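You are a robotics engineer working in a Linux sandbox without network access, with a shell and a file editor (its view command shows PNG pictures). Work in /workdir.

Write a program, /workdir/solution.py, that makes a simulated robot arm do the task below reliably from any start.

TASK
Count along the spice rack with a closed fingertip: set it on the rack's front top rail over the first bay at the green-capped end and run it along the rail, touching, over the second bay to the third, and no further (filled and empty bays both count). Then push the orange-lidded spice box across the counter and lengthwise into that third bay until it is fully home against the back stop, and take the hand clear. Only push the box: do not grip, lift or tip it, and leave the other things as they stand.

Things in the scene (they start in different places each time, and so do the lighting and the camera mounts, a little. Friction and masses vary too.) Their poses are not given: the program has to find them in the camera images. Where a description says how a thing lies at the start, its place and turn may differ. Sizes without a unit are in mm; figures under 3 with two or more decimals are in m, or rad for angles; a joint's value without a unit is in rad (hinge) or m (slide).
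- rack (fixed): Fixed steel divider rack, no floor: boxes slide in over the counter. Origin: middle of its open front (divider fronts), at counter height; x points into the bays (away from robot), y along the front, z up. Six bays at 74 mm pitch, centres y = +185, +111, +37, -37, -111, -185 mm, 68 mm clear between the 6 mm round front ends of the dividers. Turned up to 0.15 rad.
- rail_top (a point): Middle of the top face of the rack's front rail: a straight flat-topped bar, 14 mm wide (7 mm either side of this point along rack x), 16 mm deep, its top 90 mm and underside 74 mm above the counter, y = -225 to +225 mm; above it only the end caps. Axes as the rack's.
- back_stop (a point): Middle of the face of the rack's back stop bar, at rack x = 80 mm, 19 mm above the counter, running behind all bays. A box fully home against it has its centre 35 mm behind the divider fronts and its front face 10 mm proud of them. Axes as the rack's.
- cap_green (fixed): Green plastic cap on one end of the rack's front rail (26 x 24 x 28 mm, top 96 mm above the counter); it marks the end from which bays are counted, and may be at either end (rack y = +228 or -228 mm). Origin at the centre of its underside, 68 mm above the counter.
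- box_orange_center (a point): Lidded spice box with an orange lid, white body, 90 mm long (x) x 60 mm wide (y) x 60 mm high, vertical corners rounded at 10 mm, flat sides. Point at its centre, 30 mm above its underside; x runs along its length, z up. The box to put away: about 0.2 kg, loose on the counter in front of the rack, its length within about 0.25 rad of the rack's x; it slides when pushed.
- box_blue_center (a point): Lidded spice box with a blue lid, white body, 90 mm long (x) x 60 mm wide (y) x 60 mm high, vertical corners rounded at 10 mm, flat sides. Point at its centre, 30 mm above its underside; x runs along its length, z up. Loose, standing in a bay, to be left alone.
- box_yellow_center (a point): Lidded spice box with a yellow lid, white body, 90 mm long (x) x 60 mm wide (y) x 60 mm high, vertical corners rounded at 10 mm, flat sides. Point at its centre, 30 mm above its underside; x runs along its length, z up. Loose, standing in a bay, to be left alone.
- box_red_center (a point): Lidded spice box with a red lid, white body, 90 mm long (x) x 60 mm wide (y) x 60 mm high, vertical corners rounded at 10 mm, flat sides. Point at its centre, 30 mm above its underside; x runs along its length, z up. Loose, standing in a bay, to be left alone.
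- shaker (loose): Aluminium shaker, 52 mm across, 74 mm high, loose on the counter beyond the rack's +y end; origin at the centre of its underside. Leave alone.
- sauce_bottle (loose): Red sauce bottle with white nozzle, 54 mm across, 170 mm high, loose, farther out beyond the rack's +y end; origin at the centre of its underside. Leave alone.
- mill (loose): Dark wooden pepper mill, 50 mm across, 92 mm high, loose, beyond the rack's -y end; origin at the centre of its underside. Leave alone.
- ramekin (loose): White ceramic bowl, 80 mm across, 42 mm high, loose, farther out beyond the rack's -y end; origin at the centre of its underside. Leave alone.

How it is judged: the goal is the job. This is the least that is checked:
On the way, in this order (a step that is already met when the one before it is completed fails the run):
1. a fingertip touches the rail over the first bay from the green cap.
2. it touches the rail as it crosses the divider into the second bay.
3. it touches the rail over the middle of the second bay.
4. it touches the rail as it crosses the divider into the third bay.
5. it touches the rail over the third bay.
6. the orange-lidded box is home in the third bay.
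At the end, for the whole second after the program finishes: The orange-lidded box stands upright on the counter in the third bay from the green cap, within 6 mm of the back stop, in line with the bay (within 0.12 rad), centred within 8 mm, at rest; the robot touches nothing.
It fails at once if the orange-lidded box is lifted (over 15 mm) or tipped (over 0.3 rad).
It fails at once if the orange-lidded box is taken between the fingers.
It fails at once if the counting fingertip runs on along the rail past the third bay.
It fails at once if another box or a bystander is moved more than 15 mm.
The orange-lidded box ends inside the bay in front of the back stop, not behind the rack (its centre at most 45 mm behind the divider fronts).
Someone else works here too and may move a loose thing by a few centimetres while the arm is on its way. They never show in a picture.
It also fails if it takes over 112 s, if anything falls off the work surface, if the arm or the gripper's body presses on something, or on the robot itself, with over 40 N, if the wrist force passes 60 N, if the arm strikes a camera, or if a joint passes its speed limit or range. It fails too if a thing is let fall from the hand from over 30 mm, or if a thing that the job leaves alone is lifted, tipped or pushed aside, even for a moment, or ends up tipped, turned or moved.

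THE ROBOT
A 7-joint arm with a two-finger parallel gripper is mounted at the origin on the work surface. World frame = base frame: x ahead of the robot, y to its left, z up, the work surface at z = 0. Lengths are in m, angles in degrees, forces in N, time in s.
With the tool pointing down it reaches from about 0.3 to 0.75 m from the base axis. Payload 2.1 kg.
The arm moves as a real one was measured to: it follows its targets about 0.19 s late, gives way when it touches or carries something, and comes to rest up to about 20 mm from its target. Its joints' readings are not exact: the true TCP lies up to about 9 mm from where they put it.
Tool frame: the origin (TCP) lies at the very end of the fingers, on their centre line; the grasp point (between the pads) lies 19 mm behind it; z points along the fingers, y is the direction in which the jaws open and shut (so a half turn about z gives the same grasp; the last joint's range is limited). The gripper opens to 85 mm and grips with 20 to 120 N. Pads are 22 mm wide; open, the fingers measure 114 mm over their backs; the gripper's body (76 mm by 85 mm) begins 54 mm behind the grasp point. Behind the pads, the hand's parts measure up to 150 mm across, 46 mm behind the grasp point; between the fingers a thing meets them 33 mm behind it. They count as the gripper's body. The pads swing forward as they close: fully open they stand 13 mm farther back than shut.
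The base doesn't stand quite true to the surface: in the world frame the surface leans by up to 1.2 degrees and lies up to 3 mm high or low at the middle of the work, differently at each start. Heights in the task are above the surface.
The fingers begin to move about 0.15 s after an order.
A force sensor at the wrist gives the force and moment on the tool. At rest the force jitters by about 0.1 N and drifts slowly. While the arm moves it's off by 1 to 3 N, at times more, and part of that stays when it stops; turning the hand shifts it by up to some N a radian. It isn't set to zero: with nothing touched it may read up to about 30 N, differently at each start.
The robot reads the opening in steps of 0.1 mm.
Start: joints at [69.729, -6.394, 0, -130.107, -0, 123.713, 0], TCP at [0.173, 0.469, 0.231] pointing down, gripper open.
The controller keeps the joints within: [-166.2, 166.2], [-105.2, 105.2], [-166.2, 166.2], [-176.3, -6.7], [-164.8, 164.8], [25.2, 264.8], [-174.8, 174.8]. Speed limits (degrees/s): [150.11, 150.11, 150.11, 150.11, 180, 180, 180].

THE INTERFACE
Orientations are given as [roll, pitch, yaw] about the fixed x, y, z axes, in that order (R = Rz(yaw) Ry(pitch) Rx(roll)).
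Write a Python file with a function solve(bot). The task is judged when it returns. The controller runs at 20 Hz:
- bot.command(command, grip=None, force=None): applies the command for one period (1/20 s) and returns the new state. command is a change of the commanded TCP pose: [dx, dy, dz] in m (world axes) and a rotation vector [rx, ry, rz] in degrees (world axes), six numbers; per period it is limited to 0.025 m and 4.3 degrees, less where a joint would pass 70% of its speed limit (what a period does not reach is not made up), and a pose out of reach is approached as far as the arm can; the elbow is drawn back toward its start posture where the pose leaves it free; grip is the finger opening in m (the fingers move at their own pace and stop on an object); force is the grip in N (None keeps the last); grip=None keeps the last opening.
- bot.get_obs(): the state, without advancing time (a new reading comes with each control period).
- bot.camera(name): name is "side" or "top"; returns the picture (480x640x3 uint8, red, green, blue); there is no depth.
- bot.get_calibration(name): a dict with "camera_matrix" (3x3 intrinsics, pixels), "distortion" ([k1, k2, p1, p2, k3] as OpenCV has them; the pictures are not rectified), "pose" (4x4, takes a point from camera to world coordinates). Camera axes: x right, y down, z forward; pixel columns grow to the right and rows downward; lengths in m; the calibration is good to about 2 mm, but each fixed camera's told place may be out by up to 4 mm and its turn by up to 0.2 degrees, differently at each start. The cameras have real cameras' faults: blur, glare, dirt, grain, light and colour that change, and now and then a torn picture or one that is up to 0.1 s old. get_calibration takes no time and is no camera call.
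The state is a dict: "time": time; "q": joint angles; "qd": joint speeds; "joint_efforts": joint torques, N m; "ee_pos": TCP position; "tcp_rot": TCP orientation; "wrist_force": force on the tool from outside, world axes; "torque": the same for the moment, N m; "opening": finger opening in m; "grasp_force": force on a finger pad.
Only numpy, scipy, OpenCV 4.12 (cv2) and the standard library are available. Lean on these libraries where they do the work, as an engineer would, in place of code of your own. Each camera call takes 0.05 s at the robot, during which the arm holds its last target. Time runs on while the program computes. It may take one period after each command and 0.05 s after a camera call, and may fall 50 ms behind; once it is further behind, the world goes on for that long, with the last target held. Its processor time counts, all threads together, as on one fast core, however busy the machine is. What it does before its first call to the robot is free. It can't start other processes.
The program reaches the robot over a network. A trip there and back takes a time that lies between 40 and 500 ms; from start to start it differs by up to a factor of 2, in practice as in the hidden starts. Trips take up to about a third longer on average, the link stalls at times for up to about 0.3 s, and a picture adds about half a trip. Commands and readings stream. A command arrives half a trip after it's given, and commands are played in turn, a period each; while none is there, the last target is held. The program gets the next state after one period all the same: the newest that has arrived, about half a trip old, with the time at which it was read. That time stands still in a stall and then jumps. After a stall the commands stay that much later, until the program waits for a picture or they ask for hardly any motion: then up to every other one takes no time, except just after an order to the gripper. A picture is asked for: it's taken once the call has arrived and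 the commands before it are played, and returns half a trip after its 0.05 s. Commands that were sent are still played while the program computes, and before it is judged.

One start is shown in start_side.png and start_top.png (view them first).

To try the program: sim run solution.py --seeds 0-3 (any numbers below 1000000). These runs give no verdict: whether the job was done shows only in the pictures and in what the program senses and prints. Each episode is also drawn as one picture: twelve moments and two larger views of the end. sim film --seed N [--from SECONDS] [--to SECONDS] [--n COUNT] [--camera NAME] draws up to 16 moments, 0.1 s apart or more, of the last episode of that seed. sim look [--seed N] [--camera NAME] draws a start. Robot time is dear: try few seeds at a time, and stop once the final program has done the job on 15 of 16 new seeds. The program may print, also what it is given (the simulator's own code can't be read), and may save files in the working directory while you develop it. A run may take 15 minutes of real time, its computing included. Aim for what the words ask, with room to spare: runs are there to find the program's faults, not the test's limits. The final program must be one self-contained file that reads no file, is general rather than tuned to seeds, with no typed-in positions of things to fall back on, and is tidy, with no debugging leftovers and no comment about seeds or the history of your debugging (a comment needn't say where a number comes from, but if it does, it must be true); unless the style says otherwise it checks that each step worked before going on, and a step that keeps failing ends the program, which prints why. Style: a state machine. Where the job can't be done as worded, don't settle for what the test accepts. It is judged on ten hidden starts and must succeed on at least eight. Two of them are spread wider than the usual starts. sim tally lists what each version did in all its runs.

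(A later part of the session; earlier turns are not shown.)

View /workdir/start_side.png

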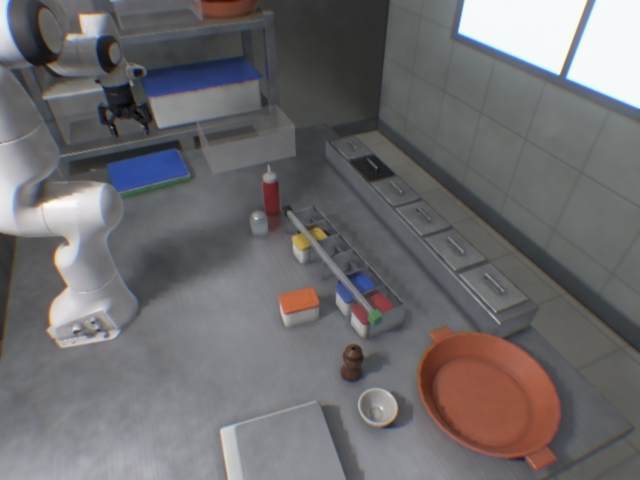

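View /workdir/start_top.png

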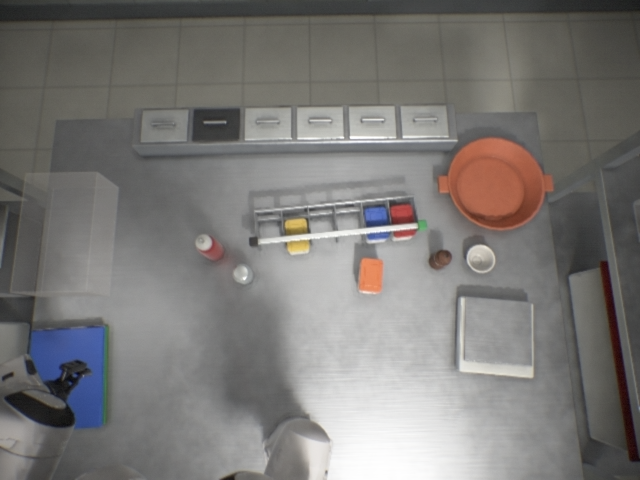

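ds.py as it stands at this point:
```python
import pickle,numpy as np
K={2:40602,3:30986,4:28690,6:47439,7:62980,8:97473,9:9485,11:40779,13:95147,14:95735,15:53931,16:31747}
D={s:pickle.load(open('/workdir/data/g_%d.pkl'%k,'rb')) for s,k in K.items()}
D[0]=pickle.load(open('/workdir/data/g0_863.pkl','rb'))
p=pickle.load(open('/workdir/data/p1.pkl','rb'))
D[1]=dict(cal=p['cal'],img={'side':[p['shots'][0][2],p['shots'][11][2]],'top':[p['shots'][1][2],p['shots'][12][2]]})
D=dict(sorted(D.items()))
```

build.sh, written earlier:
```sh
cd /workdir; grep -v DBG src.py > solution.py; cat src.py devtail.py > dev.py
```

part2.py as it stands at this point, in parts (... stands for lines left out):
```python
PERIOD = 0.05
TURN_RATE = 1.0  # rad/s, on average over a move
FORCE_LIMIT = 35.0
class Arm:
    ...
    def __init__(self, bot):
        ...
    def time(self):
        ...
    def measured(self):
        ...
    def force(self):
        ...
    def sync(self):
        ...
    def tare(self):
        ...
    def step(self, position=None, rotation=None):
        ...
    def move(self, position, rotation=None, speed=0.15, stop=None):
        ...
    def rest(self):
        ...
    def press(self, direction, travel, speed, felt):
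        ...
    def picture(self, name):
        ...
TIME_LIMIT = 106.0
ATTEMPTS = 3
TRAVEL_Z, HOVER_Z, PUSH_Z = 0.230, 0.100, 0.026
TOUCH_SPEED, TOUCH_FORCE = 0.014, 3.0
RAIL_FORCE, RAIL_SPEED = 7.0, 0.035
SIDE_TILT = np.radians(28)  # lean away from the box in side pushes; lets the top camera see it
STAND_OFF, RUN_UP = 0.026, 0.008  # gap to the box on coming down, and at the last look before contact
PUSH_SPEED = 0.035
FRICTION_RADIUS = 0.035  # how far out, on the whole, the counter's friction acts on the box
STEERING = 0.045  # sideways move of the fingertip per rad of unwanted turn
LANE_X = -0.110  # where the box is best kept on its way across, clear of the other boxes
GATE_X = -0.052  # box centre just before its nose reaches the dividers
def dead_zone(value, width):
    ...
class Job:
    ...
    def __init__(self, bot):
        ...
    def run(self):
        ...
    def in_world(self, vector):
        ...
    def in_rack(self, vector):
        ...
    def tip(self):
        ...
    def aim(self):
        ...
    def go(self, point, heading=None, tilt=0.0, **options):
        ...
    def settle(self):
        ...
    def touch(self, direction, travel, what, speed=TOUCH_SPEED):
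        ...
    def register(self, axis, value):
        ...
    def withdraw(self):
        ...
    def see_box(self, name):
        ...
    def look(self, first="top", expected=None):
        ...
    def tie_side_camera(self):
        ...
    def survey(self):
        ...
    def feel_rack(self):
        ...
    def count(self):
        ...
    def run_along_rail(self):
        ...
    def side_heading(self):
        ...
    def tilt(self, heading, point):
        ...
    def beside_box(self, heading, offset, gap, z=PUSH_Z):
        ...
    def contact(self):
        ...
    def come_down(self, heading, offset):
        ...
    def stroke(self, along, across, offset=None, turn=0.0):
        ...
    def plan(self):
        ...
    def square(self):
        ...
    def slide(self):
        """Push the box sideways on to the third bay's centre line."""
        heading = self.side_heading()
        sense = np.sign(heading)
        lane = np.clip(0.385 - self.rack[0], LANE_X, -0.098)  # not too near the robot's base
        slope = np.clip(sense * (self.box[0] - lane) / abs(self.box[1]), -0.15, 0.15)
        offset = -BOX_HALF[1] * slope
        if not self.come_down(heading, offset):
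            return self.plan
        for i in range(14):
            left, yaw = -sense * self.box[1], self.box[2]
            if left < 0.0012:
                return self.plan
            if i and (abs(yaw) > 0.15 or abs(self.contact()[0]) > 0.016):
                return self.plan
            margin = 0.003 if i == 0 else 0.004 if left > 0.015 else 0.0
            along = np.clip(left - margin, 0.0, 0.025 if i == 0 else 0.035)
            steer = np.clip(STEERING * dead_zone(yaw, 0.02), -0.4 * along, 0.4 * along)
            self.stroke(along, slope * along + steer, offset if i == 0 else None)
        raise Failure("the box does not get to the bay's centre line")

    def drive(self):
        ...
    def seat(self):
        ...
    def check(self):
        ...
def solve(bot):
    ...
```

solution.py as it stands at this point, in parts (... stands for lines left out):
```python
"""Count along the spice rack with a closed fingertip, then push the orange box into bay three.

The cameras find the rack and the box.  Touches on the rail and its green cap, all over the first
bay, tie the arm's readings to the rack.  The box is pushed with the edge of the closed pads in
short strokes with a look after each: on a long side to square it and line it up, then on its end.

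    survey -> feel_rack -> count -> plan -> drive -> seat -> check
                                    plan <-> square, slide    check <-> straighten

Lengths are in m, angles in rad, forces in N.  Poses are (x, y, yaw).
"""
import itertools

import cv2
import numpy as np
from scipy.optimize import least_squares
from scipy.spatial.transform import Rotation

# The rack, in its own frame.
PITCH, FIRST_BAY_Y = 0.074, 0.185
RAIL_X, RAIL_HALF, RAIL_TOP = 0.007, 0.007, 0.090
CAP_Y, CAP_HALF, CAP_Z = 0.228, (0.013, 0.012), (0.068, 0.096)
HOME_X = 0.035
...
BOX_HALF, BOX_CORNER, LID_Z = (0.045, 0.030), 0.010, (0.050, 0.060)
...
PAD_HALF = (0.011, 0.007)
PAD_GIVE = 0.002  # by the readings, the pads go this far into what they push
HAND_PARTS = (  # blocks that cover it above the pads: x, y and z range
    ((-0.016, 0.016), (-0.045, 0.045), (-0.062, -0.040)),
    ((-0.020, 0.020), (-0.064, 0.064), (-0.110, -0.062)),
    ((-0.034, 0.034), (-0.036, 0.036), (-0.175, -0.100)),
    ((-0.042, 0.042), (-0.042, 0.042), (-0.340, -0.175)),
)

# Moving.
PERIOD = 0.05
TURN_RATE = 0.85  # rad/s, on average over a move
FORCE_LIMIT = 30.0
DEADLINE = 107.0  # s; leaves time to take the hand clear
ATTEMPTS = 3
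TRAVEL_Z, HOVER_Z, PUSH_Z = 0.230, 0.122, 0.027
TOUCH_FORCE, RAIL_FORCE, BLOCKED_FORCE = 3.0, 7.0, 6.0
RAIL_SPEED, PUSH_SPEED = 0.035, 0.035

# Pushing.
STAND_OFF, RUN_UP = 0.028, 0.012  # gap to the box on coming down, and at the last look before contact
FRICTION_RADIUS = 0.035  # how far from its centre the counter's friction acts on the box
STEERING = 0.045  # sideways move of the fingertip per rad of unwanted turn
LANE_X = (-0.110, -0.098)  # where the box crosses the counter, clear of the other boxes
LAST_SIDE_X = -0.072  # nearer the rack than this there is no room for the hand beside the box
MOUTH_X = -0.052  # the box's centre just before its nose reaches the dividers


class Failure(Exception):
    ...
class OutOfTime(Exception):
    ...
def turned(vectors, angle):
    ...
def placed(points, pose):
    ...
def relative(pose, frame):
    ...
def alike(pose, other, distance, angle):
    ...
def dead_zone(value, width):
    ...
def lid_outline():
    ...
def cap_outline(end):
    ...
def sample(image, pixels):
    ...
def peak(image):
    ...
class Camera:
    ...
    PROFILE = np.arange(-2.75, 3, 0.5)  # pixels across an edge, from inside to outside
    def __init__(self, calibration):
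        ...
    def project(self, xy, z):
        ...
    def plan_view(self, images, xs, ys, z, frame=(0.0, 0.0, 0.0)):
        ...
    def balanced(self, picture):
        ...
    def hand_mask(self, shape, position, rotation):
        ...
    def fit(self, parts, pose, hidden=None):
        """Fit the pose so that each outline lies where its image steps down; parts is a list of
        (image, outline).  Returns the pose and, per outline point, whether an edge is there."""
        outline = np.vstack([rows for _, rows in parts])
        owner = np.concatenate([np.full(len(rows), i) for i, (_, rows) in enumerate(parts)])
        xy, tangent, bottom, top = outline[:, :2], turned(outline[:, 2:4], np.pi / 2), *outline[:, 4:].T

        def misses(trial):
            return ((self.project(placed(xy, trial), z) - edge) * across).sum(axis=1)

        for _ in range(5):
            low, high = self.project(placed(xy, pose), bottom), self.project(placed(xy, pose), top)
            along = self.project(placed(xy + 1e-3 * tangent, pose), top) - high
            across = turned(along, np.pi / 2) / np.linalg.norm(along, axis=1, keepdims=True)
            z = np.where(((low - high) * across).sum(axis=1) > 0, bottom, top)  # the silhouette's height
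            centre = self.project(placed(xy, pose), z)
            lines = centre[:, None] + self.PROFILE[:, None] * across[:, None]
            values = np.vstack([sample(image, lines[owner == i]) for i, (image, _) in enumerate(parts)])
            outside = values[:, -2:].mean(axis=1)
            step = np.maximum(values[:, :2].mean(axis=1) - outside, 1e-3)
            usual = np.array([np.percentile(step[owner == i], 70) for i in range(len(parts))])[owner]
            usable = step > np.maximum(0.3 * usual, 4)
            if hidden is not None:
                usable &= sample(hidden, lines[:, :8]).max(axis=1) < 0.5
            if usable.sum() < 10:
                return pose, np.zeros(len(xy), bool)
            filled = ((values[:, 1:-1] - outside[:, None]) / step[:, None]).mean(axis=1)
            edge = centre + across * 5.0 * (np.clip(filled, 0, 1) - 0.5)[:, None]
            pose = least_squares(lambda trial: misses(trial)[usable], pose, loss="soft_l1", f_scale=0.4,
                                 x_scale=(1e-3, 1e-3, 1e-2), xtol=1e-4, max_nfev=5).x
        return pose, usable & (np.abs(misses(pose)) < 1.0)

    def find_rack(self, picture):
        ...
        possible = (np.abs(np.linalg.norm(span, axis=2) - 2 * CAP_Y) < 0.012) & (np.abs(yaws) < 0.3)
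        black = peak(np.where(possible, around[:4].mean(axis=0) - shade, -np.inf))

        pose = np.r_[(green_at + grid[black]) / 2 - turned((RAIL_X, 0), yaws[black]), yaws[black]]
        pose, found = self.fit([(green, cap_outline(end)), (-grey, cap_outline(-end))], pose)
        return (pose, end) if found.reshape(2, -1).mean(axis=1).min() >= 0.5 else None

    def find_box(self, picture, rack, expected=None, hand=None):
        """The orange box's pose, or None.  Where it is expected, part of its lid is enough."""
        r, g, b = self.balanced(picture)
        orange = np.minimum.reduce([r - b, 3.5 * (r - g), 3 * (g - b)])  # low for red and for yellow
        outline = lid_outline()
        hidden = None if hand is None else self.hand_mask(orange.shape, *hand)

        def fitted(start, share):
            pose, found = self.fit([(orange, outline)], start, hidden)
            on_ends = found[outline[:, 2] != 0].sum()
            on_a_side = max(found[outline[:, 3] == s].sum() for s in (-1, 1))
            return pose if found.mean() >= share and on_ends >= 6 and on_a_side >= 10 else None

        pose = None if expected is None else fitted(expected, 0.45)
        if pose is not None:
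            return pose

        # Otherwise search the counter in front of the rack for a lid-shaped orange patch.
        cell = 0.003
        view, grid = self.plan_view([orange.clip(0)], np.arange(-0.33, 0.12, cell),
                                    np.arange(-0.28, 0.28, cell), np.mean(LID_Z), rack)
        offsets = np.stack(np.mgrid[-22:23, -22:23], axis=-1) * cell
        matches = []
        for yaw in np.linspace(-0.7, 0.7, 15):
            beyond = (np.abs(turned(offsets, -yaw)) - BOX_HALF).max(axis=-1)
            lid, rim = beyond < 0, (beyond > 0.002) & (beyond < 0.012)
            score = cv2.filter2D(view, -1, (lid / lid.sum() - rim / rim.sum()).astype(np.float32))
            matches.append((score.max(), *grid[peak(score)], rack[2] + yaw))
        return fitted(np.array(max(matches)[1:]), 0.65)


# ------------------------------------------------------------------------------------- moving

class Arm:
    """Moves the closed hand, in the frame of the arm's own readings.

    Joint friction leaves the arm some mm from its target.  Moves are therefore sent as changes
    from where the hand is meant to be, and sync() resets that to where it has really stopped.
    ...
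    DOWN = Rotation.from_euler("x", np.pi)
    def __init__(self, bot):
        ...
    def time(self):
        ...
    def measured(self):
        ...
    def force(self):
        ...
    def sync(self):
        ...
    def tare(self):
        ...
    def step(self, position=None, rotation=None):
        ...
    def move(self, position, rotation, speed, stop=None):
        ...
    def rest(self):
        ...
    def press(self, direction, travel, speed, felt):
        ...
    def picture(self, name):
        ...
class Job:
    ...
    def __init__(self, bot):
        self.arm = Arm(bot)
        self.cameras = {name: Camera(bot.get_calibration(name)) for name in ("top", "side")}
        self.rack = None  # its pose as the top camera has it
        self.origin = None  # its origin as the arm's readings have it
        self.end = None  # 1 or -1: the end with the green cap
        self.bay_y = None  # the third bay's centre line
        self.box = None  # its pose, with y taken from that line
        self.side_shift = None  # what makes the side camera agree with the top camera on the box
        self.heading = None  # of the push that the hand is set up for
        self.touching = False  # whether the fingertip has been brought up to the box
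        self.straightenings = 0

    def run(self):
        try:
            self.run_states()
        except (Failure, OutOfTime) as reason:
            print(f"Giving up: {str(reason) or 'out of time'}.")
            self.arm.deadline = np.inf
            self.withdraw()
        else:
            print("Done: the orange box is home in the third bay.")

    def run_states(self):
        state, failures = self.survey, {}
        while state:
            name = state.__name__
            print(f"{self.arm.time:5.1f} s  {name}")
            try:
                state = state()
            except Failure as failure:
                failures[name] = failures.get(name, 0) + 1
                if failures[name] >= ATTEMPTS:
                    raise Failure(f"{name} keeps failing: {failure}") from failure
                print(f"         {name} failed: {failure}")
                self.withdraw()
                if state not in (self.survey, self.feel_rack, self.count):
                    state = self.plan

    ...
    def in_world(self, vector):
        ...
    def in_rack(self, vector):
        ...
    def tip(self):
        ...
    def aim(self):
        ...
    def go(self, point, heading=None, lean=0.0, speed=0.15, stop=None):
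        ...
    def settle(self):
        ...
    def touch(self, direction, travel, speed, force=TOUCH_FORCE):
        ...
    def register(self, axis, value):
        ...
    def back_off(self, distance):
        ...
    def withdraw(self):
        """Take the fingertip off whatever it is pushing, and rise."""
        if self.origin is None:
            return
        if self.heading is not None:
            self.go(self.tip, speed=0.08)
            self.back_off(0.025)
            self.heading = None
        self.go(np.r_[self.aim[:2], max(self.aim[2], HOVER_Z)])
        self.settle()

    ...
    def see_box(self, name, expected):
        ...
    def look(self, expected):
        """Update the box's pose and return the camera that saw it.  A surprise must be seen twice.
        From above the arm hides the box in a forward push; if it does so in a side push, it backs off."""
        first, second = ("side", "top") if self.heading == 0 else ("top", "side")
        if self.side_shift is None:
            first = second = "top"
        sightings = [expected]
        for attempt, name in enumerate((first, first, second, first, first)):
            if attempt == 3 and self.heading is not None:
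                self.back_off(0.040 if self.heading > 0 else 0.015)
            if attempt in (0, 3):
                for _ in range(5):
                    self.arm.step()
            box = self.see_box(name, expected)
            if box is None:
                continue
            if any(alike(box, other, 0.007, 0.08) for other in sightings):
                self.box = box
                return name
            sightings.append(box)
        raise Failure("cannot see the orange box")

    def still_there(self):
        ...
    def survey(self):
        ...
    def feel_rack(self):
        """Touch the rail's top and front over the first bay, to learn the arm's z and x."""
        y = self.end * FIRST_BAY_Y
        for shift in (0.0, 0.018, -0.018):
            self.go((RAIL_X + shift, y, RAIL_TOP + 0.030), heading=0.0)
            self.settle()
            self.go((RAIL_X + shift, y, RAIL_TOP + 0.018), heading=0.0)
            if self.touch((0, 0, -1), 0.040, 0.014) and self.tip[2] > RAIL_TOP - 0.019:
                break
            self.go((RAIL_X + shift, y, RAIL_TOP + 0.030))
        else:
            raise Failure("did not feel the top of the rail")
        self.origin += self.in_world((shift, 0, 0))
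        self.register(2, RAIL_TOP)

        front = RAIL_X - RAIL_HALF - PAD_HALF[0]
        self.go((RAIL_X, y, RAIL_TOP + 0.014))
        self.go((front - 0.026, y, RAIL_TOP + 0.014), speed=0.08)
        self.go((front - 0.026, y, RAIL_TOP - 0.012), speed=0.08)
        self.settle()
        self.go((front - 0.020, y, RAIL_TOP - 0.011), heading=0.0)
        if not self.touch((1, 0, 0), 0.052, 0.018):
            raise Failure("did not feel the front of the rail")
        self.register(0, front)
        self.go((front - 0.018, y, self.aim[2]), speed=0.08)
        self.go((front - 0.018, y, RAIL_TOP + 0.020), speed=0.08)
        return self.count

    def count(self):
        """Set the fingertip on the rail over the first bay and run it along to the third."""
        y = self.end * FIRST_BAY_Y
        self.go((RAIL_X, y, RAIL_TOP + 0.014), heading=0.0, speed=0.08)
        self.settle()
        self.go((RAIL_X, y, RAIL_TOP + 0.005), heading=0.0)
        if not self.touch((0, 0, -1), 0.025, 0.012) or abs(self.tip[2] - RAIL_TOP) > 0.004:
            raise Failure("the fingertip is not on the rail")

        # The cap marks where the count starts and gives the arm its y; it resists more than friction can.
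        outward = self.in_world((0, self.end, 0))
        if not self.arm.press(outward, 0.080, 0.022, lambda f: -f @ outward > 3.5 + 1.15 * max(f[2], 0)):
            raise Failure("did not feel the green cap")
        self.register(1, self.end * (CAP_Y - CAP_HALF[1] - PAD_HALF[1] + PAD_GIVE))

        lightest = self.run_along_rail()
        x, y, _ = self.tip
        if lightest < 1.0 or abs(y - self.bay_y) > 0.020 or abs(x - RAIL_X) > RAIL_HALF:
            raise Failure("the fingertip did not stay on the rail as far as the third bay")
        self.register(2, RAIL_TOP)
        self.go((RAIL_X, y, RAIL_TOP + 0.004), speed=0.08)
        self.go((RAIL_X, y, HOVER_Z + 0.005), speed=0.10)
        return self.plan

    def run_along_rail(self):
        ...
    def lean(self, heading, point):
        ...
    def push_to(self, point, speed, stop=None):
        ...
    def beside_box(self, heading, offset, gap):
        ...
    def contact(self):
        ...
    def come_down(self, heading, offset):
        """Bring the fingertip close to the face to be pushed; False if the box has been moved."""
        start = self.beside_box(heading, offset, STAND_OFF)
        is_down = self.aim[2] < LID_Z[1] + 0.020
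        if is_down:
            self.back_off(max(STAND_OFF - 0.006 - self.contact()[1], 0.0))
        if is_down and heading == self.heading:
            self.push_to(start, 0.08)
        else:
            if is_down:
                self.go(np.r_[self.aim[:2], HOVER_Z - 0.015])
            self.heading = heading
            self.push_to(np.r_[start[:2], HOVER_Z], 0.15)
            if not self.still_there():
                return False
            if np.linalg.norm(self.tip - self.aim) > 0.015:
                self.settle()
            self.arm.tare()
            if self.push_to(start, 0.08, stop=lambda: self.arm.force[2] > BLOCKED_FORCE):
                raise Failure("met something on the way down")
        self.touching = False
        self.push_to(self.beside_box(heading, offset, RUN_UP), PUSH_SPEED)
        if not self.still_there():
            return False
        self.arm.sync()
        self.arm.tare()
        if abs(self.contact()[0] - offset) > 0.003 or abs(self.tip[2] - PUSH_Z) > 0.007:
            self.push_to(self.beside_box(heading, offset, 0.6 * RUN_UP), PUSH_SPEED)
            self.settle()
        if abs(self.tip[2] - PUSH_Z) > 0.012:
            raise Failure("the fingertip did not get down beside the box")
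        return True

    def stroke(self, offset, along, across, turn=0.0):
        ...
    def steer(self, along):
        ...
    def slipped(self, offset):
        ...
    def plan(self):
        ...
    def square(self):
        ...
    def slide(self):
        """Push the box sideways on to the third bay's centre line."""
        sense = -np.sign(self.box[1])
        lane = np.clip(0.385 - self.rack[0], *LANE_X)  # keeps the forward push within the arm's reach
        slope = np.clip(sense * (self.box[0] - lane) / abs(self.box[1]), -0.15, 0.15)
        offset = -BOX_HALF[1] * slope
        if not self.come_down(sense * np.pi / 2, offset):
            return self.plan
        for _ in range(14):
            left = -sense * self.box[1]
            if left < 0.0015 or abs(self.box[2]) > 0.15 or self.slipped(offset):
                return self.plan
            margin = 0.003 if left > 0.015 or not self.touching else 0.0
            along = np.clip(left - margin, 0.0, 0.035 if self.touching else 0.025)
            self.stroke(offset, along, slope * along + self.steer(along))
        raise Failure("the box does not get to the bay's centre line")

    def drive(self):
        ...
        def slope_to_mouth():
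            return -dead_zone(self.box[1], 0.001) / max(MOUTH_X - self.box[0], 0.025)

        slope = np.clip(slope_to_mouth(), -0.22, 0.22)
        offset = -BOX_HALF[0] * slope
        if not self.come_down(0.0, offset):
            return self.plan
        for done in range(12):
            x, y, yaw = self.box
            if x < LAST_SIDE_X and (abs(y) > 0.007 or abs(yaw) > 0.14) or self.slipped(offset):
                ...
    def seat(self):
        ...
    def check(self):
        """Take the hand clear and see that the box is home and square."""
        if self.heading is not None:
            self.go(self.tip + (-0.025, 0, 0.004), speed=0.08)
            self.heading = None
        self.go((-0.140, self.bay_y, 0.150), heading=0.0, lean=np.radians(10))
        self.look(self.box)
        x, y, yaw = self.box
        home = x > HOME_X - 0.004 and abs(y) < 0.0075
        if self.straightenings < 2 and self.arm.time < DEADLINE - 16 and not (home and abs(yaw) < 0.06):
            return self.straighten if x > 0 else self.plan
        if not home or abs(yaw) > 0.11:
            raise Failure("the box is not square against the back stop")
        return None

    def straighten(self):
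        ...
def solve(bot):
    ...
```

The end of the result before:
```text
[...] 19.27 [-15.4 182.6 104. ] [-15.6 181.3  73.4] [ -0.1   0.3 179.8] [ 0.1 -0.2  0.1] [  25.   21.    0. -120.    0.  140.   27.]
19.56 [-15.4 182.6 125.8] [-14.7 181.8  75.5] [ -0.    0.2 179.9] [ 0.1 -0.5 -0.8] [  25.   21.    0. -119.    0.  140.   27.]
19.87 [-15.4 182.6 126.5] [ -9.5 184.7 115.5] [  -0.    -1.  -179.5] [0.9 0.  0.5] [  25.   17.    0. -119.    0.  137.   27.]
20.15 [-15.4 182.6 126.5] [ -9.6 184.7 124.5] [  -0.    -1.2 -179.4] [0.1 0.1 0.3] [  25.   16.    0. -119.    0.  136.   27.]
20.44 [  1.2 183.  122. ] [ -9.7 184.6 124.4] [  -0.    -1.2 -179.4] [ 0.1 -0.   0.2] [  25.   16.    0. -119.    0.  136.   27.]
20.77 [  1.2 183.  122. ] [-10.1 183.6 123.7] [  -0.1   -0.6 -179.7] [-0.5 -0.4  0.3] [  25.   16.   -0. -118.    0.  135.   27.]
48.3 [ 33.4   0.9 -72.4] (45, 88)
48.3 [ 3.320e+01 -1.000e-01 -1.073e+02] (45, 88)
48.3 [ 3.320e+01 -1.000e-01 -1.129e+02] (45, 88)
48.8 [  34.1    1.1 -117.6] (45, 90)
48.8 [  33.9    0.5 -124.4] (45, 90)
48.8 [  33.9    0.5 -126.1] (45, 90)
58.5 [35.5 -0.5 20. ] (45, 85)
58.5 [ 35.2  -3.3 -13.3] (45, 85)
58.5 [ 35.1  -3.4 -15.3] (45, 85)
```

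```bash
cd /workdir; python3 - <<'E'
s=open('src.py').read()
def rep(a,b):
    global s
    assert s.count(a)==1,(a,s.count(a)); s=s.replace(a,b)
rep("""        for _ in range(5):
            low, high""","""        for _ in range(14):
            low, high""")
rep("""            pose = least_squares(lambda trial: misses(trial)[usable], pose, loss="soft_l1", f_scale=0.4,
                                 x_scale=(1e-3, 1e-3, 1e-2), xtol=1e-4, max_nfev=5).x
""","""            previous = pose
            pose = least_squares(lambda trial: misses(trial)[usable], pose, loss="soft_l1", f_scale=0.4,
                                 x_scale=(1e-3, 1e-3, 1e-2), xtol=1e-5, max_nfev=12).x
            if alike(pose, previous, 0.00005, 0.001):
                break
""")
rep("(0.0, 0.018, -0.018)","(0.0, 0.025, -0.025)")
open('src.py','w').write(s)
E
sh build.sh; OMP_NUM_THREADS=1 python3 - <<'E'
import pickle,numpy as np,glob,time
from src import *
np.set_printoptions(precision=1,suppress=True)
d=pickle.load(open('data/r_31747.pkl','rb')); c=Camera(d['cal']['top'])
for n,im,o in d['pics'][-3:]:
    for g in ((.0365,.0114,0),(.035,0,0),(.035,0,-.1)):
        t=time.process_time();g=np.array(g)+(0,d['bay_y'],0); p=c.find_box(im,d['rack'],np.r_[placed(g[:2],d['rack']),d['rack'][2]+g[2]])
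        print(round(o['time'],1),((relative(p,d['rack'])-(0,d['bay_y'],0))*1e3).round(1),c.dbg,round(time.process_time()-t,3))
# wrong guesses (box moved by 1 to 5 cm): is the right pose still returned?
from ds import D
rng=np.random.default_rng(0); bad=n=0
for s,d in D.items():
    C={k:Camera(d['cal'][k]) for k in d['cal']}; rack=C['top'].find_rack(d['img']['top'][0])[0]
    for k in C:
        im=d['img'][k][0]; ref=C[k].find_box(im,rack)
        for _ in range(20):
            g=ref+np.r_[turned((rng.uniform(.005,.05),0),rng.uniform(0,6.3)),rng.normal()*.1]
            p=C[k].find_box(im,rack,g); n+=1
            if p is None or not alike(p,ref,.001,.015): bad+=1; print(s,k,(g-ref)*1e3,None if p is None else (p-ref)*1e3,C[k].dbg)
print(bad,n)
E
```

```text
48.3 [  33.1   -0.1 -113.1] (45, 88) 0.036
48.3 [  33.1   -0.1 -113.6] (45, 88) 0.024
48.3 [  33.2   -0.1 -112.9] (45, 88) 0.017
48.8 [  33.9    0.6 -126.2] (45, 90) 0.027
48.8 [  33.9    0.5 -126.2] (45, 90) 0.021
48.8 [  33.9    0.5 -126.1] (45, 90) 0.017
58.5 [ 35.2  -3.5 -12.6] (45, 85) 0.033
58.5 [ 35.2  -3.5 -12.9] (45, 85) 0.021
58.5 [ 35.1  -3.5 -13.5] (45, 85) 0.021
0 side [ 19.5 -42.8   4.1] [ 22.3  -1.7 -51.9] (45, 66)
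0 side [ 20.9 -16.9  78.4] [ 22.1  -1.5 -42.5] (45, 66)
0 top [13.1 -4.8 63.3] [24.2 -1.7 -7.9] (45, 64)
0 top [ 23.9  -6.6 182.2] [24.2 -1.7 -8.2] (45, 64)
0 top [ 33.9 -14.8  58.1] [24.2 -1.7 -7.7] (45, 64)
0 top [ 34.2 -16.1 168.9] [24.2 -1.7 -7.8] (45, 64)
0 top [ 32.1   5.8 -58.2] [24.2 -1.7 -7.9] (45, 64)
1 side [-14.6  37.1 -23.6] [-0.7  2.   9.9] (45, 100)
1 side [  25.2  -29.3 -193.5] [  1.9  -5.3 -12.9] (45, 100)
3 side [ 18.9 -30.2  12.3] [  14.8  -17.6 1053.7] (45, 48)
3 side [ 31.  -25.3   5.3] [  19.1   -5.7 -605.1] (45, 62)
4 side [ 27.6 -29.1  29. ] [ 43.9 -10.   82.5] (45, 53)
6 side [-39.7   5.9  10.5] [424.3 -14.3  27.8] (45, 66)
6 top [-42.7   8.7 130.1] [152.9   6.1 162.9] (45, 66)
6 top [ 27.6  -7.3 103.7] [151.7   8.9  -2.6] (45, 77)
7 side [  7.7 -45.4  46.8] [ -0.1  -3.4 -36.4] (45, 100)
7 top [ 18.5  10.8 -35. ] [179.6  -8.1   0.2] (45, 61)
7 top [-21.8   8.6 247.2] [100.6  -3.9   2.8] (45, 50)
8 side [ -14.9  -33.8 -180.6] [-11.1 -45.6 -28.9] (45, 48)
9 side [-18.3 -43.4 -91.8] [ -7.3 -49.1   5.1] (45, 50)
9 top [-18.3  -1.4 115.6] [355.9  -5.4 356.2] (45, 50)
13 top [-9.6 23.8 -5.2] [  1.5   4.1 116.8] (45, 92)
15 side [  11.8  -42.3 -104.7] [   0.1  -10.2 -109.5] (45, 94)
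16 side [-11.3  22.2 -37.9] [-0.8 27.9 29.7] (45, 59)
16 side [11.7 34.9 59.1] [-0.7 27.9 29.8] (45, 59)
16 side [ 0.2 28.8 18.2] [-0.7 27.9 29. ] (45, 59)
26 560
```

```bash
cd /workdir; python3 - <<'E'
s=open('src.py').read()
a=s.index("    def find_box("); b=s.index("# ------------------------------------------------------------------------------------- moving")
s=s[:a]+'''    def search_lid(self, orange, rack):
        """The rough pose of the most lid-shaped orange patch in front of the rack."""
        cell = 0.003
        view, grid = self.plan_view([orange.clip(0)], np.arange(-0.33, 0.06, cell),
                                    np.arange(-0.28, 0.28, cell), np.mean(LID_Z), rack)
        offsets = np.stack(np.mgrid[-22:23, -22:23], axis=-1) * cell
        matches = []
        for yaw in np.linspace(-0.7, 0.7, 15):
            beyond = (np.abs(turned(offsets, -yaw)) - BOX_HALF).max(axis=-1)
            lid, rim = beyond < 0, (beyond > 0.002) & (beyond < 0.012)
            score = cv2.filter2D(view, -1, (lid / lid.sum() - rim / rim.sum()).astype(np.float32))[:-20]
            matches.append((score.max(), *grid[peak(score)], rack[2] + yaw))
        return np.array(max(matches)[1:])

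    def find_box(self, picture, rack, expected=None, hand=None):
        """The orange box's pose, or None.  Where it is expected, half of its lid is enough."""
        r, g, b = self.balanced(picture)
        orange = np.minimum.reduce([r - b, 3.5 * (r - g), 3 * (g - b)])  # low for red and for yellow
        outline = lid_outline()
        hidden = None if hand is None else self.hand_mask(orange.shape, *hand)

        def fitted(start):
            """The pose, and the share of the outline that bears it out."""
            pose, found = self.fit([(orange, outline)], start, hidden)
            on_ends = found[outline[:, 2] != 0].sum()
            on_a_side = max(found[outline[:, 3] == s].sum() for s in (-1, 1))
            firm = on_ends >= 6 and on_a_side >= 10 and alike(pose, start, 0.015, 0.2)
            return pose, found.mean() if firm else 0.0

        pose, share = (None, 0.0) if expected is None else fitted(expected)
        self.dbg = [int(share * 100)]  # DBG
        if share < 0.9:
            other, other_share = fitted(self.search_lid(orange, rack))
            self.dbg += [int(other_share * 100)]  # DBG
            if other_share > max(share, 0.6) and relative(other, rack)[0] < 0.005:
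                return other
        return pose if share >= 0.45 else None


'''+s[b:]
open('src.py','w').write(s)
E
sh build.sh; OMP_NUM_THREADS=1 python3 - <<'E'
import pickle,numpy as np,glob,time
from src import *
np.set_printoptions(precision=1,suppress=True)
from ds import D
rng=np.random.default_rng(0); bad=n=0
for s,d in D.items():
    C={k:Camera(d['cal'][k]) for k in d['cal']}; rack=C['top'].find_rack(d['img']['top'][0])[0]
    for k in C:
        im=d['img'][k][0]; ref=C[k].find_box(im,rack)
        for _ in range(20):
            g=ref+np.r_[turned((rng.uniform(.005,.05),0),rng.uniform(0,6.3)),rng.normal()*.1]
            p=C[k].find_box(im,rack,g); n+=1
            if p is None or not alike(p,ref,.001,.015): bad+=1; print(s,k,(g-ref)*1e3,None if p is None else (p-ref)*1e3,C[k].dbg)
print(bad,n)
E
cat dev.py > f1.py; cat >> f1.py <<'E'
_s=Job.survey
def survey(self):
    n=_s(self); self.origin[0]-=0.022; self.box=self.box+(0.02,-0.03,0.1); return n
Job.survey=survey
E
sim run f1.py --seeds 6
```

```text
0 560
seed 6: ran (64.94 s, 0.42 s of it while the program computed)
  peaks (forces smoothed over 0.04 s; joint_speed as a share of its limit): {'wrist_N': 18.77, 'joint_speed': 0.52}
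  printed:
      0.0 s  survey
       0.8 survey [567.8 63.1 -34.5] 1 [-116.9 58.8 -23.3] 177.8
       1.3 see side [-114.2 69.5 -22.1] [-116.9 58.8 -23.3] tip [-408.5 354.7 228.5] [100]
      3.4 s  feel_rack
     18.2 s  count
       25.0 origin [6.0 -6.8 4.1] [-2.70N -16.12N 9.32N]
       32.3 count [6.8 37.3 89.1] 5.71N
     33.0 s  plan
     33.0 s  square
       35.6 see top [-116.7 58.8 -33.7] [-96.9 28.8 76.7] tip [-73.1 98.3 120.2] [0 100]
       36.0 see top [-116.8 58.8 -39.1] [-96.9 28.8 76.7] tip [-72.9 98.0 120.2] [0 100]
     36.0 s  plan
     36.0 s  slide
       37.2 see top [-116.8 58.8 -38.6] [-116.8 58.8 -39.1] tip [-111.3 119.8 122.4] [100]
       39.5 see top [-116.7 59.1 -27.7] [-116.8 58.8 -38.6] tip [-114.8 110.4 28.4] [100]
       42.1 see top [-116.2 31.9 -9.4] [-113.9 34.1 -27.7] tip [-118.8 71.0 26.8] [100]
       42.1    contact [-2.9 1.3] [249.7 158.5 -85.5]
       43.6 see top [-110.8 5.2 -49.8] [-112.9 3.0 -9.4] tip [-112.3 43.5 26.8] [100]
       43.6    contact [-3.0 0.2] [306.7 143.2 106.7]
       44.5 see top [-110.7 1.2 -38.7] [-111.3 0.0 -49.8] tip [-112.6 38.8 26.1] [100]
       44.5    contact [-3.1 -0.4] [65.6 342.9 360.5]
     44.5 s  plan
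     44.5 s  drive
       47.9 see side [-111.4 -0.6 -50.9] [-110.7 1.2 -38.7] tip [-194.0 -4.7 123.6] [100]
       50.3 see side [-109.3 -0.9 -43.9] [-111.0 0.5 -47.3] tip [-185.6 -4.5 31.8] [100]
       53.3 see side [-85.4 -0.3 -7.6] [-88.3 -1.0 -44.9] tip [-143.1 1.1 27.4] [77 77]
       53.3    contact [1.1 3.8] [-66.4 -55.3 -153.8]
       54.6 see side [-63.5 -0.8 29.5] [-63.4 -0.3 -7.6] tip [-121.3 1.4 27.0] [77 77]
       54.6    contact [3.5 3.6] [-191.6 -135.4 -19.7]
       55.6 see side [-53.4 -0.3 -12.2] [-52.0 -0.6 29.5] tip [-109.8 1.8 27.0] [75 75]
       55.6    contact [1.6 2.5] [-184.0 -185.9 225.0]
     55.5 s  seat
       57.6 seat [-68.1 2.1 26.7] [-308.7 -298.6 314.8]
       59.6 seat [-25.4 2.1 26.6] [-356.4 -43.5 31.6]
       61.3 seated 2.4 [-21.4 2.0 26.6] [-6.47N -201.8 3.29N]
     61.3 s  check
       63.5 see top [34.9 1.7 11.0] [32.6 -0.3 0.0] tip [-129.2 0.2 149.0] [90]
    Done: the orange box is home in the third bay.
    key 47439
seed 6 drawn, picture: /workdir/pics/film_28_6.png
1 run
```

```bash
cd /workdir; python3 - <<'E'
s=open('src.py').read()
def rep(a,b):
    global s
    assert s.count(a)==1,(a,s.count(a)); s=s.replace(a,b)
rep("import itertools\n","import contextlib\nimport itertools\n")
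rep("""            self.withdraw()
        else:
            print("Done: the orange box is home in the third bay.")
""","""            with contextlib.suppress(Failure):
                self.withdraw()
        else:
            x, y, yaw = self.box
            print(f"Done: the orange box is seen in the third bay, {1000 * (HOME_X - x):.1f} mm from the stop, "
                  f"{1000 * y:.1f} mm off centre, {yaw:.3f} rad askew.")
""")
rep("# how far from its centre","# about how far from its centre")
rep("""        self.register(2, RAIL_TOP)
        self.go((RAIL_X, y, RAIL_TOP + 0.004)""","""        print(f"         counted to {1000 * abs(y - self.bay_y):.0f} mm from the third bay's middle, "
              f"pressing with at least {lightest:.1f} N")
        self.register(2, RAIL_TOP)
        self.go((RAIL_X, y, RAIL_TOP + 0.004)""")
rep("""    survey -> feel_rack -> count -> plan -> drive -> seat -> check
                                    plan <-> square, slide    check <-> straighten
""","""    survey -> feel_rack -> count -> plan -> drive -> seat -> check
                                     ||                       ||
                                square, slide             straighten
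""")
rep("if x < LAST_SIDE_X and (abs(y) > 0.007 or abs(yaw) > 0.14) or self.slipped(offset):","if (x < LAST_SIDE_X and (abs(y) > 0.007 or abs(yaw) > 0.14)) or self.slipped(offset):")
open('src.py','w').write(s)
E
sh build.sh; grep -n -i "dbg\|seed" solution.py; sim run solution.py --seeds 100-103
```

```text
seed 100: ran (64.19 s, 0.47 s of it while the program computed)
  peaks (forces smoothed over 0.04 s; joint_speed as a share of its limit): {'wrist_N': 18.18, 'joint_speed': 0.64}
  printed:
      0.0 s  survey
      3.4 s  feel_rack
     13.8 s  count
             counted to 1 mm from the third bay's middle, pressing with at least 5.5 N
     28.7 s  plan
     28.7 s  square
     36.9 s  plan
     36.9 s  slide
     44.0 s  plan
     44.0 s  drive
     54.7 s  seat
     60.5 s  check
    Done: the orange box is seen in the third bay, -0.2 mm from the stop, 1.9 mm off centre, -0.041 rad askew.
seed 101: ran (63.35 s, 0.38 s of it while the program computed)
  peaks (forces smoothed over 0.04 s; joint_speed as a share of its limit): {'wrist_N': 15.32, 'joint_speed': 0.54}
  printed:
      0.0 s  survey
      4.7 s  feel_rack
     15.1 s  count
             counted to 1 mm from the third bay's middle, pressing with at least 5.8 N
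     29.9 s  plan
     29.9 s  square
     37.4 s  plan
     37.4 s  slide
     42.5 s  plan
     42.5 s  drive
     53.0 s  seat
     59.8 s  check
    Done: the orange box is seen in the third bay, -2.0 mm from the stop, -1.1 mm off centre, 0.017 rad askew.
seed 102: ran (66.51 s, 0.86 s of it while the program computed)
  peaks (forces smoothed over 0.04 s; joint_speed as a share of its limit): {'wrist_N': 16.69, 'joint_speed': 0.64}
  printed:
      0.0 s  survey
      4.5 s  feel_rack
     14.7 s  count
             counted to 1 mm from the third bay's middle, pressing with at least 5.0 N
     30.0 s  plan
     30.0 s  slide
     45.5 s  plan
     45.5 s  drive
     56.3 s  seat
     62.8 s  check
    Done: the orange box is seen in the third bay, -0.0 mm from the stop, 3.3 mm off centre, -0.002 rad askew.
seed 103: ran (80.33 s, 0.82 s of it while the program computed)
  peaks (forces smoothed over 0.04 s; joint_speed as a share of its limit): {'wrist_N': 17.2, 'joint_speed': 0.6}
  printed:
      0.0 s  survey
      3.4 s  feel_rack
     13.6 s  count
             counted to 1 mm from the third bay's middle, pressing with at least 5.7 N
     27.9 s  plan
     27.9 s  square
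     36.7 s  plan
     36.7 s  slide
     44.9 s  plan
     44.9 s  square
     50.1 s  plan
     50.1 s  slide
     55.5 s  plan
     55.5 s  square
     58.7 s  plan
     58.7 s  drive
     70.4 s  seat
     76.5 s  check
    Done: the orange box is seen in the third bay, -2.6 mm from the stop, 3.2 mm off centre, -0.018 rad askew.
seed 100 drawn, picture: /workdir/pics/film_32_100.png
seed 101 drawn, picture: /workdir/pics/film_32_101.png
seed 102 drawn, picture: /workdir/pics/film_32_102.png
seed 103 drawn, picture: /workdir/pics/film_32_103.png
4 run
```

```bash
cd /workdir; sim tally | tail -12; sim film --seed 103 --from 33 --to 60 --n 16 --camera top; sim run dev.py --seeds 103
```

View /workdir/pics/film_32_103.png

```text
version 1, grab.py: 1 runs, on seeds 0; peak wrist force 0 N, highest fall 0 mm, largest shift of a thing to be left alone 0 mm
version 2, probe1.py: 1 runs, on seeds 1; peak wrist force 17 N, highest fall 0 mm, largest shift of a thing to be left alone 0 mm
version 3, grab.py: 12 runs, on seeds 2-4,6-9,11,13-16; peak wrist force 0 N, highest fall 0 mm, largest shift of a thing to be left alone 0 mm
version 4, dev.py: 1 runs, on seeds 2; peak wrist force 15 N, highest fall 0 mm, largest shift of a thing to be left alone 0 mm
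version 5, dev.py: 1 runs, on seeds 2; peak wrist force 14 N, highest fall 0 mm, largest shift of a thing to be left alone 0 mm
version 6, dev.py: 2 runs, on seeds 8,11; peak wrist force 20 N, highest fall 0 mm, largest shift of a thing to be left alone 0 mm
version 7, dev.py: 3 runs, on seeds 0-1,15; peak wrist force 20 N, highest fall 0 mm, largest shift of a thing to be left alone 0 mm
version 8, dev.py: 4 runs, on seeds 0-1,3-4; peak wrist force 21 N, highest fall 0 mm, largest shift of a thing to be left alone 0 mm
version 9, f1.py: 1 runs, on seeds 6; peak wrist force 5 N, highest fall 0 mm, largest shift of a thing to be left alone 0 mm
version 10, f2.py: 1 runs, on seeds 16; peak wrist force 18 N, highest fall 0 mm, largest shift of a thing to be left alone 0 mm
version 11, f1.py: 1 runs, on seeds 6; peak wrist force 19 N, highest fall 0 mm, largest shift of a thing to be left alone 0 mm
version 12, solution.py as it stands: 4 runs, on seeds 100-103; peak wrist force 18 N, highest fall 0 mm, largest shift of a thing to be left alone 0 mm
picture: /workdir/pics/part_0_103.png
seed 103: ran (78.33 s, 0.82 s of it while the program computed)
  peaks (forces smoothed over 0.04 s; joint_speed as a share of its limit): {'wrist_N': 17.88, 'joint_speed': 0.6}
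  printed:
      0.0 s  survey
       0.8 survey [606.4 89.1 111.8] 1 [-113.2 -149.2 -248.4] 172.2
       1.2 see side [-115.5 -144.0 -232.2] [-113.2 -149.2 -248.4] tip [-388.2 388.6 228.6] [100]
      3.4 s  feel_rack
     13.7 s  count
       20.2 origin [6.2 -11.2 0.5] [-251.4 -15.75N 7.19N]
       27.5 count [6.7 38.1 89.6] 5.89N
             counted to 1 mm from the third bay's middle, pressing with at least 5.9 N
     28.2 s  plan
     28.2 s  square
       30.8 see top [-113.5 -148.6 -253.0] [-113.2 -149.2 -248.4] tip [-99.3 -225.8 118.1] [57 0]
       33.3 see top [-113.5 -148.7 -246.6] [-113.5 -148.6 -253.0] tip [-98.7 -206.9 27.7] [57 0]
       35.1 see top [-113.4 -140.0 -77.7] [-113.5 -137.9 -37.0] tip [-93.1 -179.3 28.0] [61 59]
       35.1    contact [-22.6 -0.6] [11.9 9.7 -319.4]
       36.0 see top [-115.1 -137.0 -61.8] [-113.4 -136.7 -11.7] tip [-94.5 -175.5 25.4] [64 64]
       36.0    contact [-22.5 -0.9] [120.0 -242.7 153.3]
       36.9 see top [-115.4 -130.3 8.4] [-115.1 -134.4 -9.3] tip [-93.6 -171.7 26.3] [74 77]
       36.9    contact [-21.6 4.1] [-153.2 23.2 -311.5]
     36.9 s  plan
     36.9 s  slide
       38.8 see top [-115.3 -134.8 3.4] [-115.4 -130.3 8.4] tip [-109.5 -180.4 24.3] [100]
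       41.4 see top [-114.8 -116.7 67.7] [-114.3 -109.8 3.4] tip [-114.5 -150.1 27.4] [100]
       41.4    contact [1.7 -4.4] [-176.3 -409.5 -498.1]
       43.2 see top [-117.6 -83.5 117.3] [-115.3 -81.7 67.7] tip [-115.7 -118.5 28.1] [100]
       43.2    contact [1.6 -2.6] [213.2 -492.4 -40.3]
       45.0 see top [-122.4 -46.7 189.7] [-120.3 -48.5 117.3] tip [-118.1 -82.4 27.3] [100]
       45.0    contact [1.3 -2.2] [2.5 -388.1 353.2]
     45.0 s  plan
     45.0 s  square
       46.8 see top [-122.3 -46.6 191.9] [-122.4 -46.7 189.7] tip [-138.8 -98.4 25.1] [100]
       48.4 see top [-123.3 -38.1 82.8] [-122.3 -38.3 28.8] tip [-143.0 -77.3 26.9] [100]
       48.4    contact [22.1 -0.1] [-164.0 -203.5 -111.3]
       49.3 see top [-123.5 -34.0 24.6] [-123.3 -34.6 12.4] tip [-145.0 -72.1 26.9] [100]
       49.3    contact [22.3 0.5] [-259.0 -122.4 -144.7]
     49.3 s  plan
     49.3 s  slide
       51.0 see top [-123.6 -33.6 18.4] [-123.5 -34.0 24.6] tip [-130.2 -84.1 30.7] [100]
       53.0 see top [-121.0 -7.9 23.1] [-119.9 -8.6 18.4] tip [-128.2 -45.9 28.2] [100]
       53.0    contact [7.9 0.7] [70.1 -434.6 -228.2]
       53.9 see top [-118.3 -0.2 81.8] [-119.8 0.0 23.1] tip [-122.6 -37.7 28.6] [100]
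       53.9    contact [6.8 -0.5] [-63.6 -209.2 320.5]
     53.9 s  plan
     53.9 s  square
       55.6 see top [-118.1 0.2 86.6] [-118.3 -0.2 81.8] tip [-134.7 -49.4 21.4] [100]
       57.1 see top [-118.6 3.0 32.4] [-118.1 3.9 13.0] tip [-139.2 -34.7 26.4] [100]
       57.1    contact [21.6 -0.1] [28.6 105.9 -136.3]
     57.1 s  plan
     57.1 s  drive
       60.6 see side [-118.4 3.0 26.2] [-118.6 3.0 32.4] tip [-201.3 6.4 123.9] [100]
       63.0 see side [-119.5 1.7 28.8] [-118.5 3.0 28.0] tip [-191.5 1.8 32.3] [74 74]
       65.3 see side [-94.0 2.3 15.0] [-96.9 2.2 28.6] tip [-152.1 2.1 27.1] [61 0]
       65.3    contact [0.5 4.1] [-148.3 97.6 411.8]
       66.8 see side [-71.6 1.6 17.5] [-72.0 1.6 15.0] tip [-130.3 2.3 26.9] [59 0]
       66.8    contact [1.4 4.7] [-39.6 -118.0 -119.6]
       68.0 see side [-51.1 1.9 -73.0] [-52.0 1.1 17.5] tip [-110.6 1.9 27.1] [59 59]
       68.5 see side [-51.5 1.8 -63.8] [-52.0 1.1 17.5] tip [-110.6 1.9 27.0] [57 0]
       68.5    contact [-2.7 4.7] [-291.9 9.0 328.0]
     68.5 s  seat
       70.6 seat [-67.9 2.4 27.1] [-369.9 -321.4 243.8]
       72.7 seat [-24.5 1.7 26.5] [-345.4 -230.3 381.9]
       74.7 seated 1.3 [-20.3 1.0 26.8] [-7.22N -1.48N 3.96N]
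     74.7 s  check
       76.9 see top [37.9 3.1 4.5] [33.7 1.8 0.0] tip [-129.7 -1.9 148.9] [66 46]
    Done: the orange box is seen in the third bay, -2.9 mm from the stop, 3.1 mm off centre, 0.005 rad askew.
    key 87594
seed 103 drawn, picture: /workdir/pics/film_33_103.png
1 run
```

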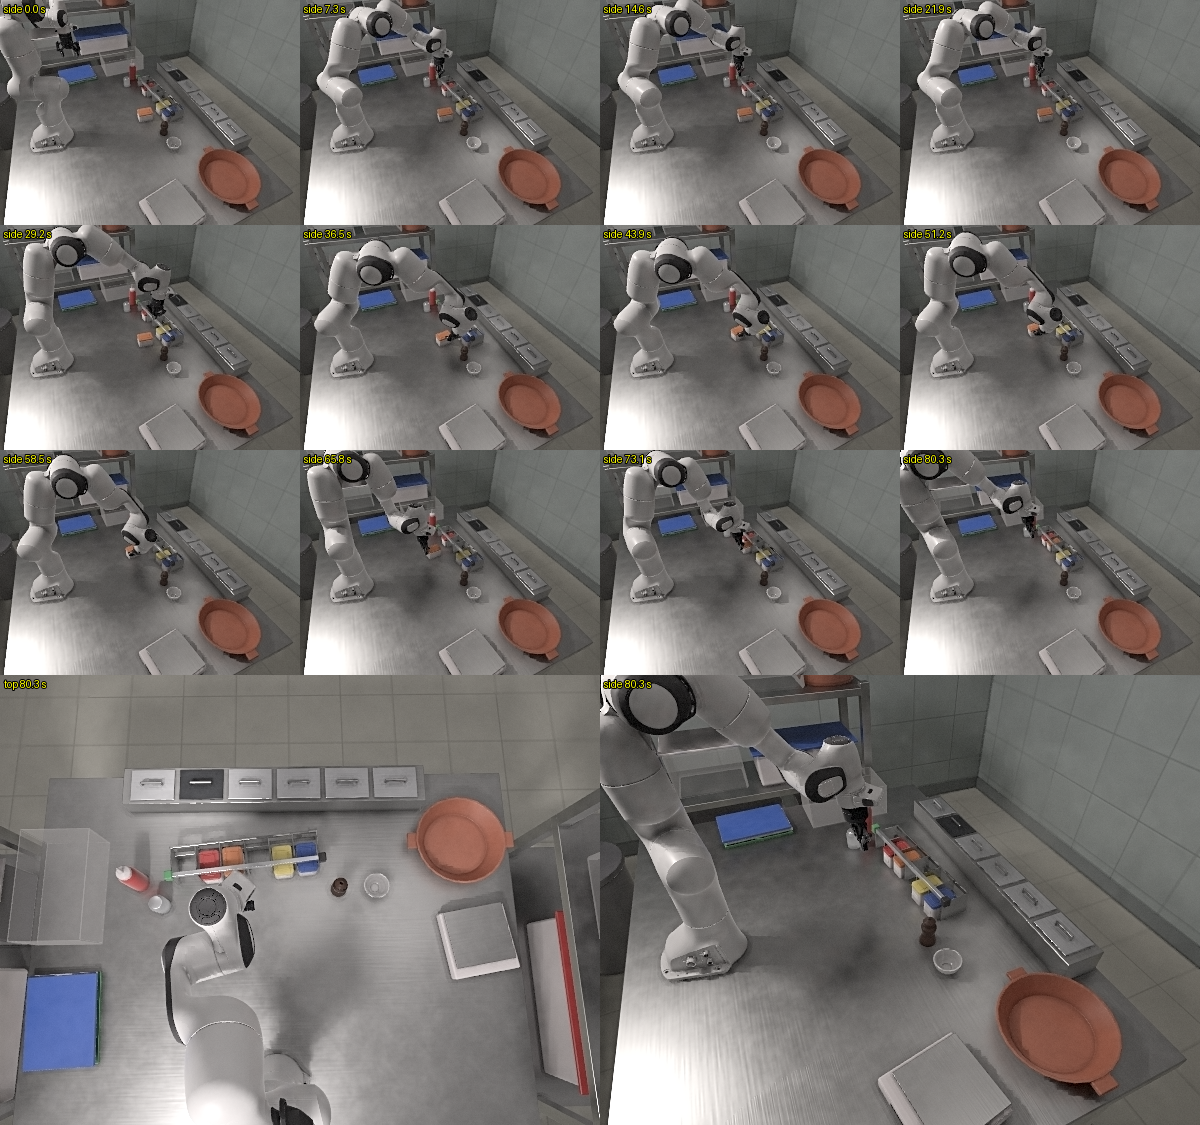

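```bash
cd /workdir; python3 - <<'E'
s=open('src.py').read()
def rep(a,b):
    global s
    assert s.count(a)==1,(a,s.count(a)); s=s.replace(a,b)
rep("TRAVEL_Z, HOVER_Z, PUSH_Z = 0.230, 0.122, 0.027","TRAVEL_Z, CLEAR_Z, HOVER_Z, PUSH_Z = 0.230, 0.125, 0.100, 0.027")
rep("max(self.aim[2], HOVER_Z)","max(self.aim[2], CLEAR_Z)")
rep("(RAIL_X, y, HOVER_Z + 0.005)","(RAIL_X, y, CLEAR_Z)")
rep("HOVER_Z - 0.015","HOVER_Z")
rep("is_down = self.aim[2] < LID_Z[1] + 0.020","is_down = self.aim[2] < LID_Z[1] + 0.015")
rep("""            if self.push_to(start, 0.08, stop=lambda: self.arm.force[2] > BLOCKED_FORCE):
""","""            if self.push_to(start, 0.06, stop=lambda: self.arm.force[2] > BLOCKED_FORCE):
                self.heading = None  # so that the hand leaves straight up
""")
rep("STEERING = 0.045","STEERING = 0.055")
rep("""        offset = -BOX_HALF[1] * slope
""","""        offset = -BOX_HALF[1] * slope - sense * self.balance
""")
rep("""            left = -sense * self.box[1]
            if left < 0.0015 or abs(self.box[2]) > 0.15 or self.slipped(offset):
""","""            left, yaw = -sense * self.box[1], self.box[2]
            if left < 0.0015 or abs(yaw) > 0.15 or self.slipped(offset):
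""")
rep("""            self.stroke(offset, along, slope * along + self.steer(along))
""","""            self.stroke(offset, along, slope * along + self.steer(along))
            if abs(self.box[2]) > max(abs(yaw), 0.06):  # turning away in spite of the steering
                self.balance = np.clip(self.balance - sense * np.sign(self.box[2]) * 0.002, -0.006, 0.006)
""")
rep("""        self.straightenings = 0
""","""        self.balance = 0.0  # x, from the box's middle, at which a side push seems not to turn it
        self.straightenings = 0
""")
rep("""        self.go((-0.140, self.bay_y, 0.150), heading=0.0, lean=np.radians(10))
""","""        clear = np.clip(0.36 - self.rack[0], -0.190, -0.140)  # as far back as the elbow folds
        self.go((clear, self.bay_y, 0.150), heading=0.0, lean=np.radians(10))
""")
open('src.py','w').write(s)
E
sh build.sh; sim run solution.py --seeds 200-203 | grep -v "plan$"
```

```text
seed 200: ran (69.94 s, 0.57 s of it while the program computed)
  peaks (forces smoothed over 0.04 s; joint_speed as a share of its limit): {'wrist_N': 20.16, 'joint_speed': 0.61}
  printed:
      0.0 s  survey
      3.7 s  feel_rack
     13.8 s  count
             counted to 3 mm from the third bay's middle, pressing with at least 6.0 N
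     29.4 s  square
     37.5 s  slide
     48.5 s  drive
     59.9 s  seat
     66.0 s  check
    Done: the orange box is seen in the third bay, -1.7 mm from the stop, 4.3 mm off centre, 0.006 rad askew.
seed 201: ran (63.93 s, 0.38 s of it while the program computed)
  peaks (forces smoothed over 0.04 s; joint_speed as a share of its limit): {'wrist_N': 20.17, 'joint_speed': 0.54}
  printed:
      0.0 s  survey
      3.3 s  feel_rack
     13.8 s  count
             counted to 4 mm from the third bay's middle, pressing with at least 5.5 N
     28.9 s  square
     37.5 s  slide
     43.0 s  drive
     53.6 s  seat
     59.9 s  check
    Done: the orange box is seen in the third bay, -1.4 mm from the stop, 1.9 mm off centre, 0.017 rad askew.
seed 202: ran (61.14 s, 0.48 s of it while the program computed)
  peaks (forces smoothed over 0.04 s; joint_speed as a share of its limit): {'wrist_N': 17.8, 'joint_speed': 0.59}
  printed:
      0.0 s  survey
      5.0 s  feel_rack
     15.5 s  count
             counted to 1 mm from the third bay's middle, pressing with at least 6.3 N
     30.9 s  slide
     40.1 s  drive
     50.8 s  seat
     57.2 s  check
    Done: the orange box is seen in the third bay, -0.9 mm from the stop, -3.7 mm off centre, 0.017 rad askew.
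seed 203: ran (62.55 s, 0.37 s of it while the program computed)
  peaks (forces smoothed over 0.04 s; joint_speed as a share of its limit): {'wrist_N': 18.93, 'joint_speed': 0.53}
  printed:
      0.0 s  survey
      3.5 s  feel_rack
     14.6 s  count
             counted to 4 mm from the third bay's middle, pressing with at least 6.6 N
     29.6 s  slide
     40.7 s  drive
     52.3 s  seat
     58.5 s  check
    Done: the orange box is seen in the third bay, -2.1 mm from the stop, 0.8 mm off centre, 0.008 rad askew.
seed 200 drawn, picture: /workdir/pics/film_37_200.png
seed 201 drawn, picture: /workdir/pics/film_37_201.png
seed 202 drawn, picture: /workdir/pics/film_37_202.png
seed 203 drawn, picture: /workdir/pics/film_37_203.png
4 run
```

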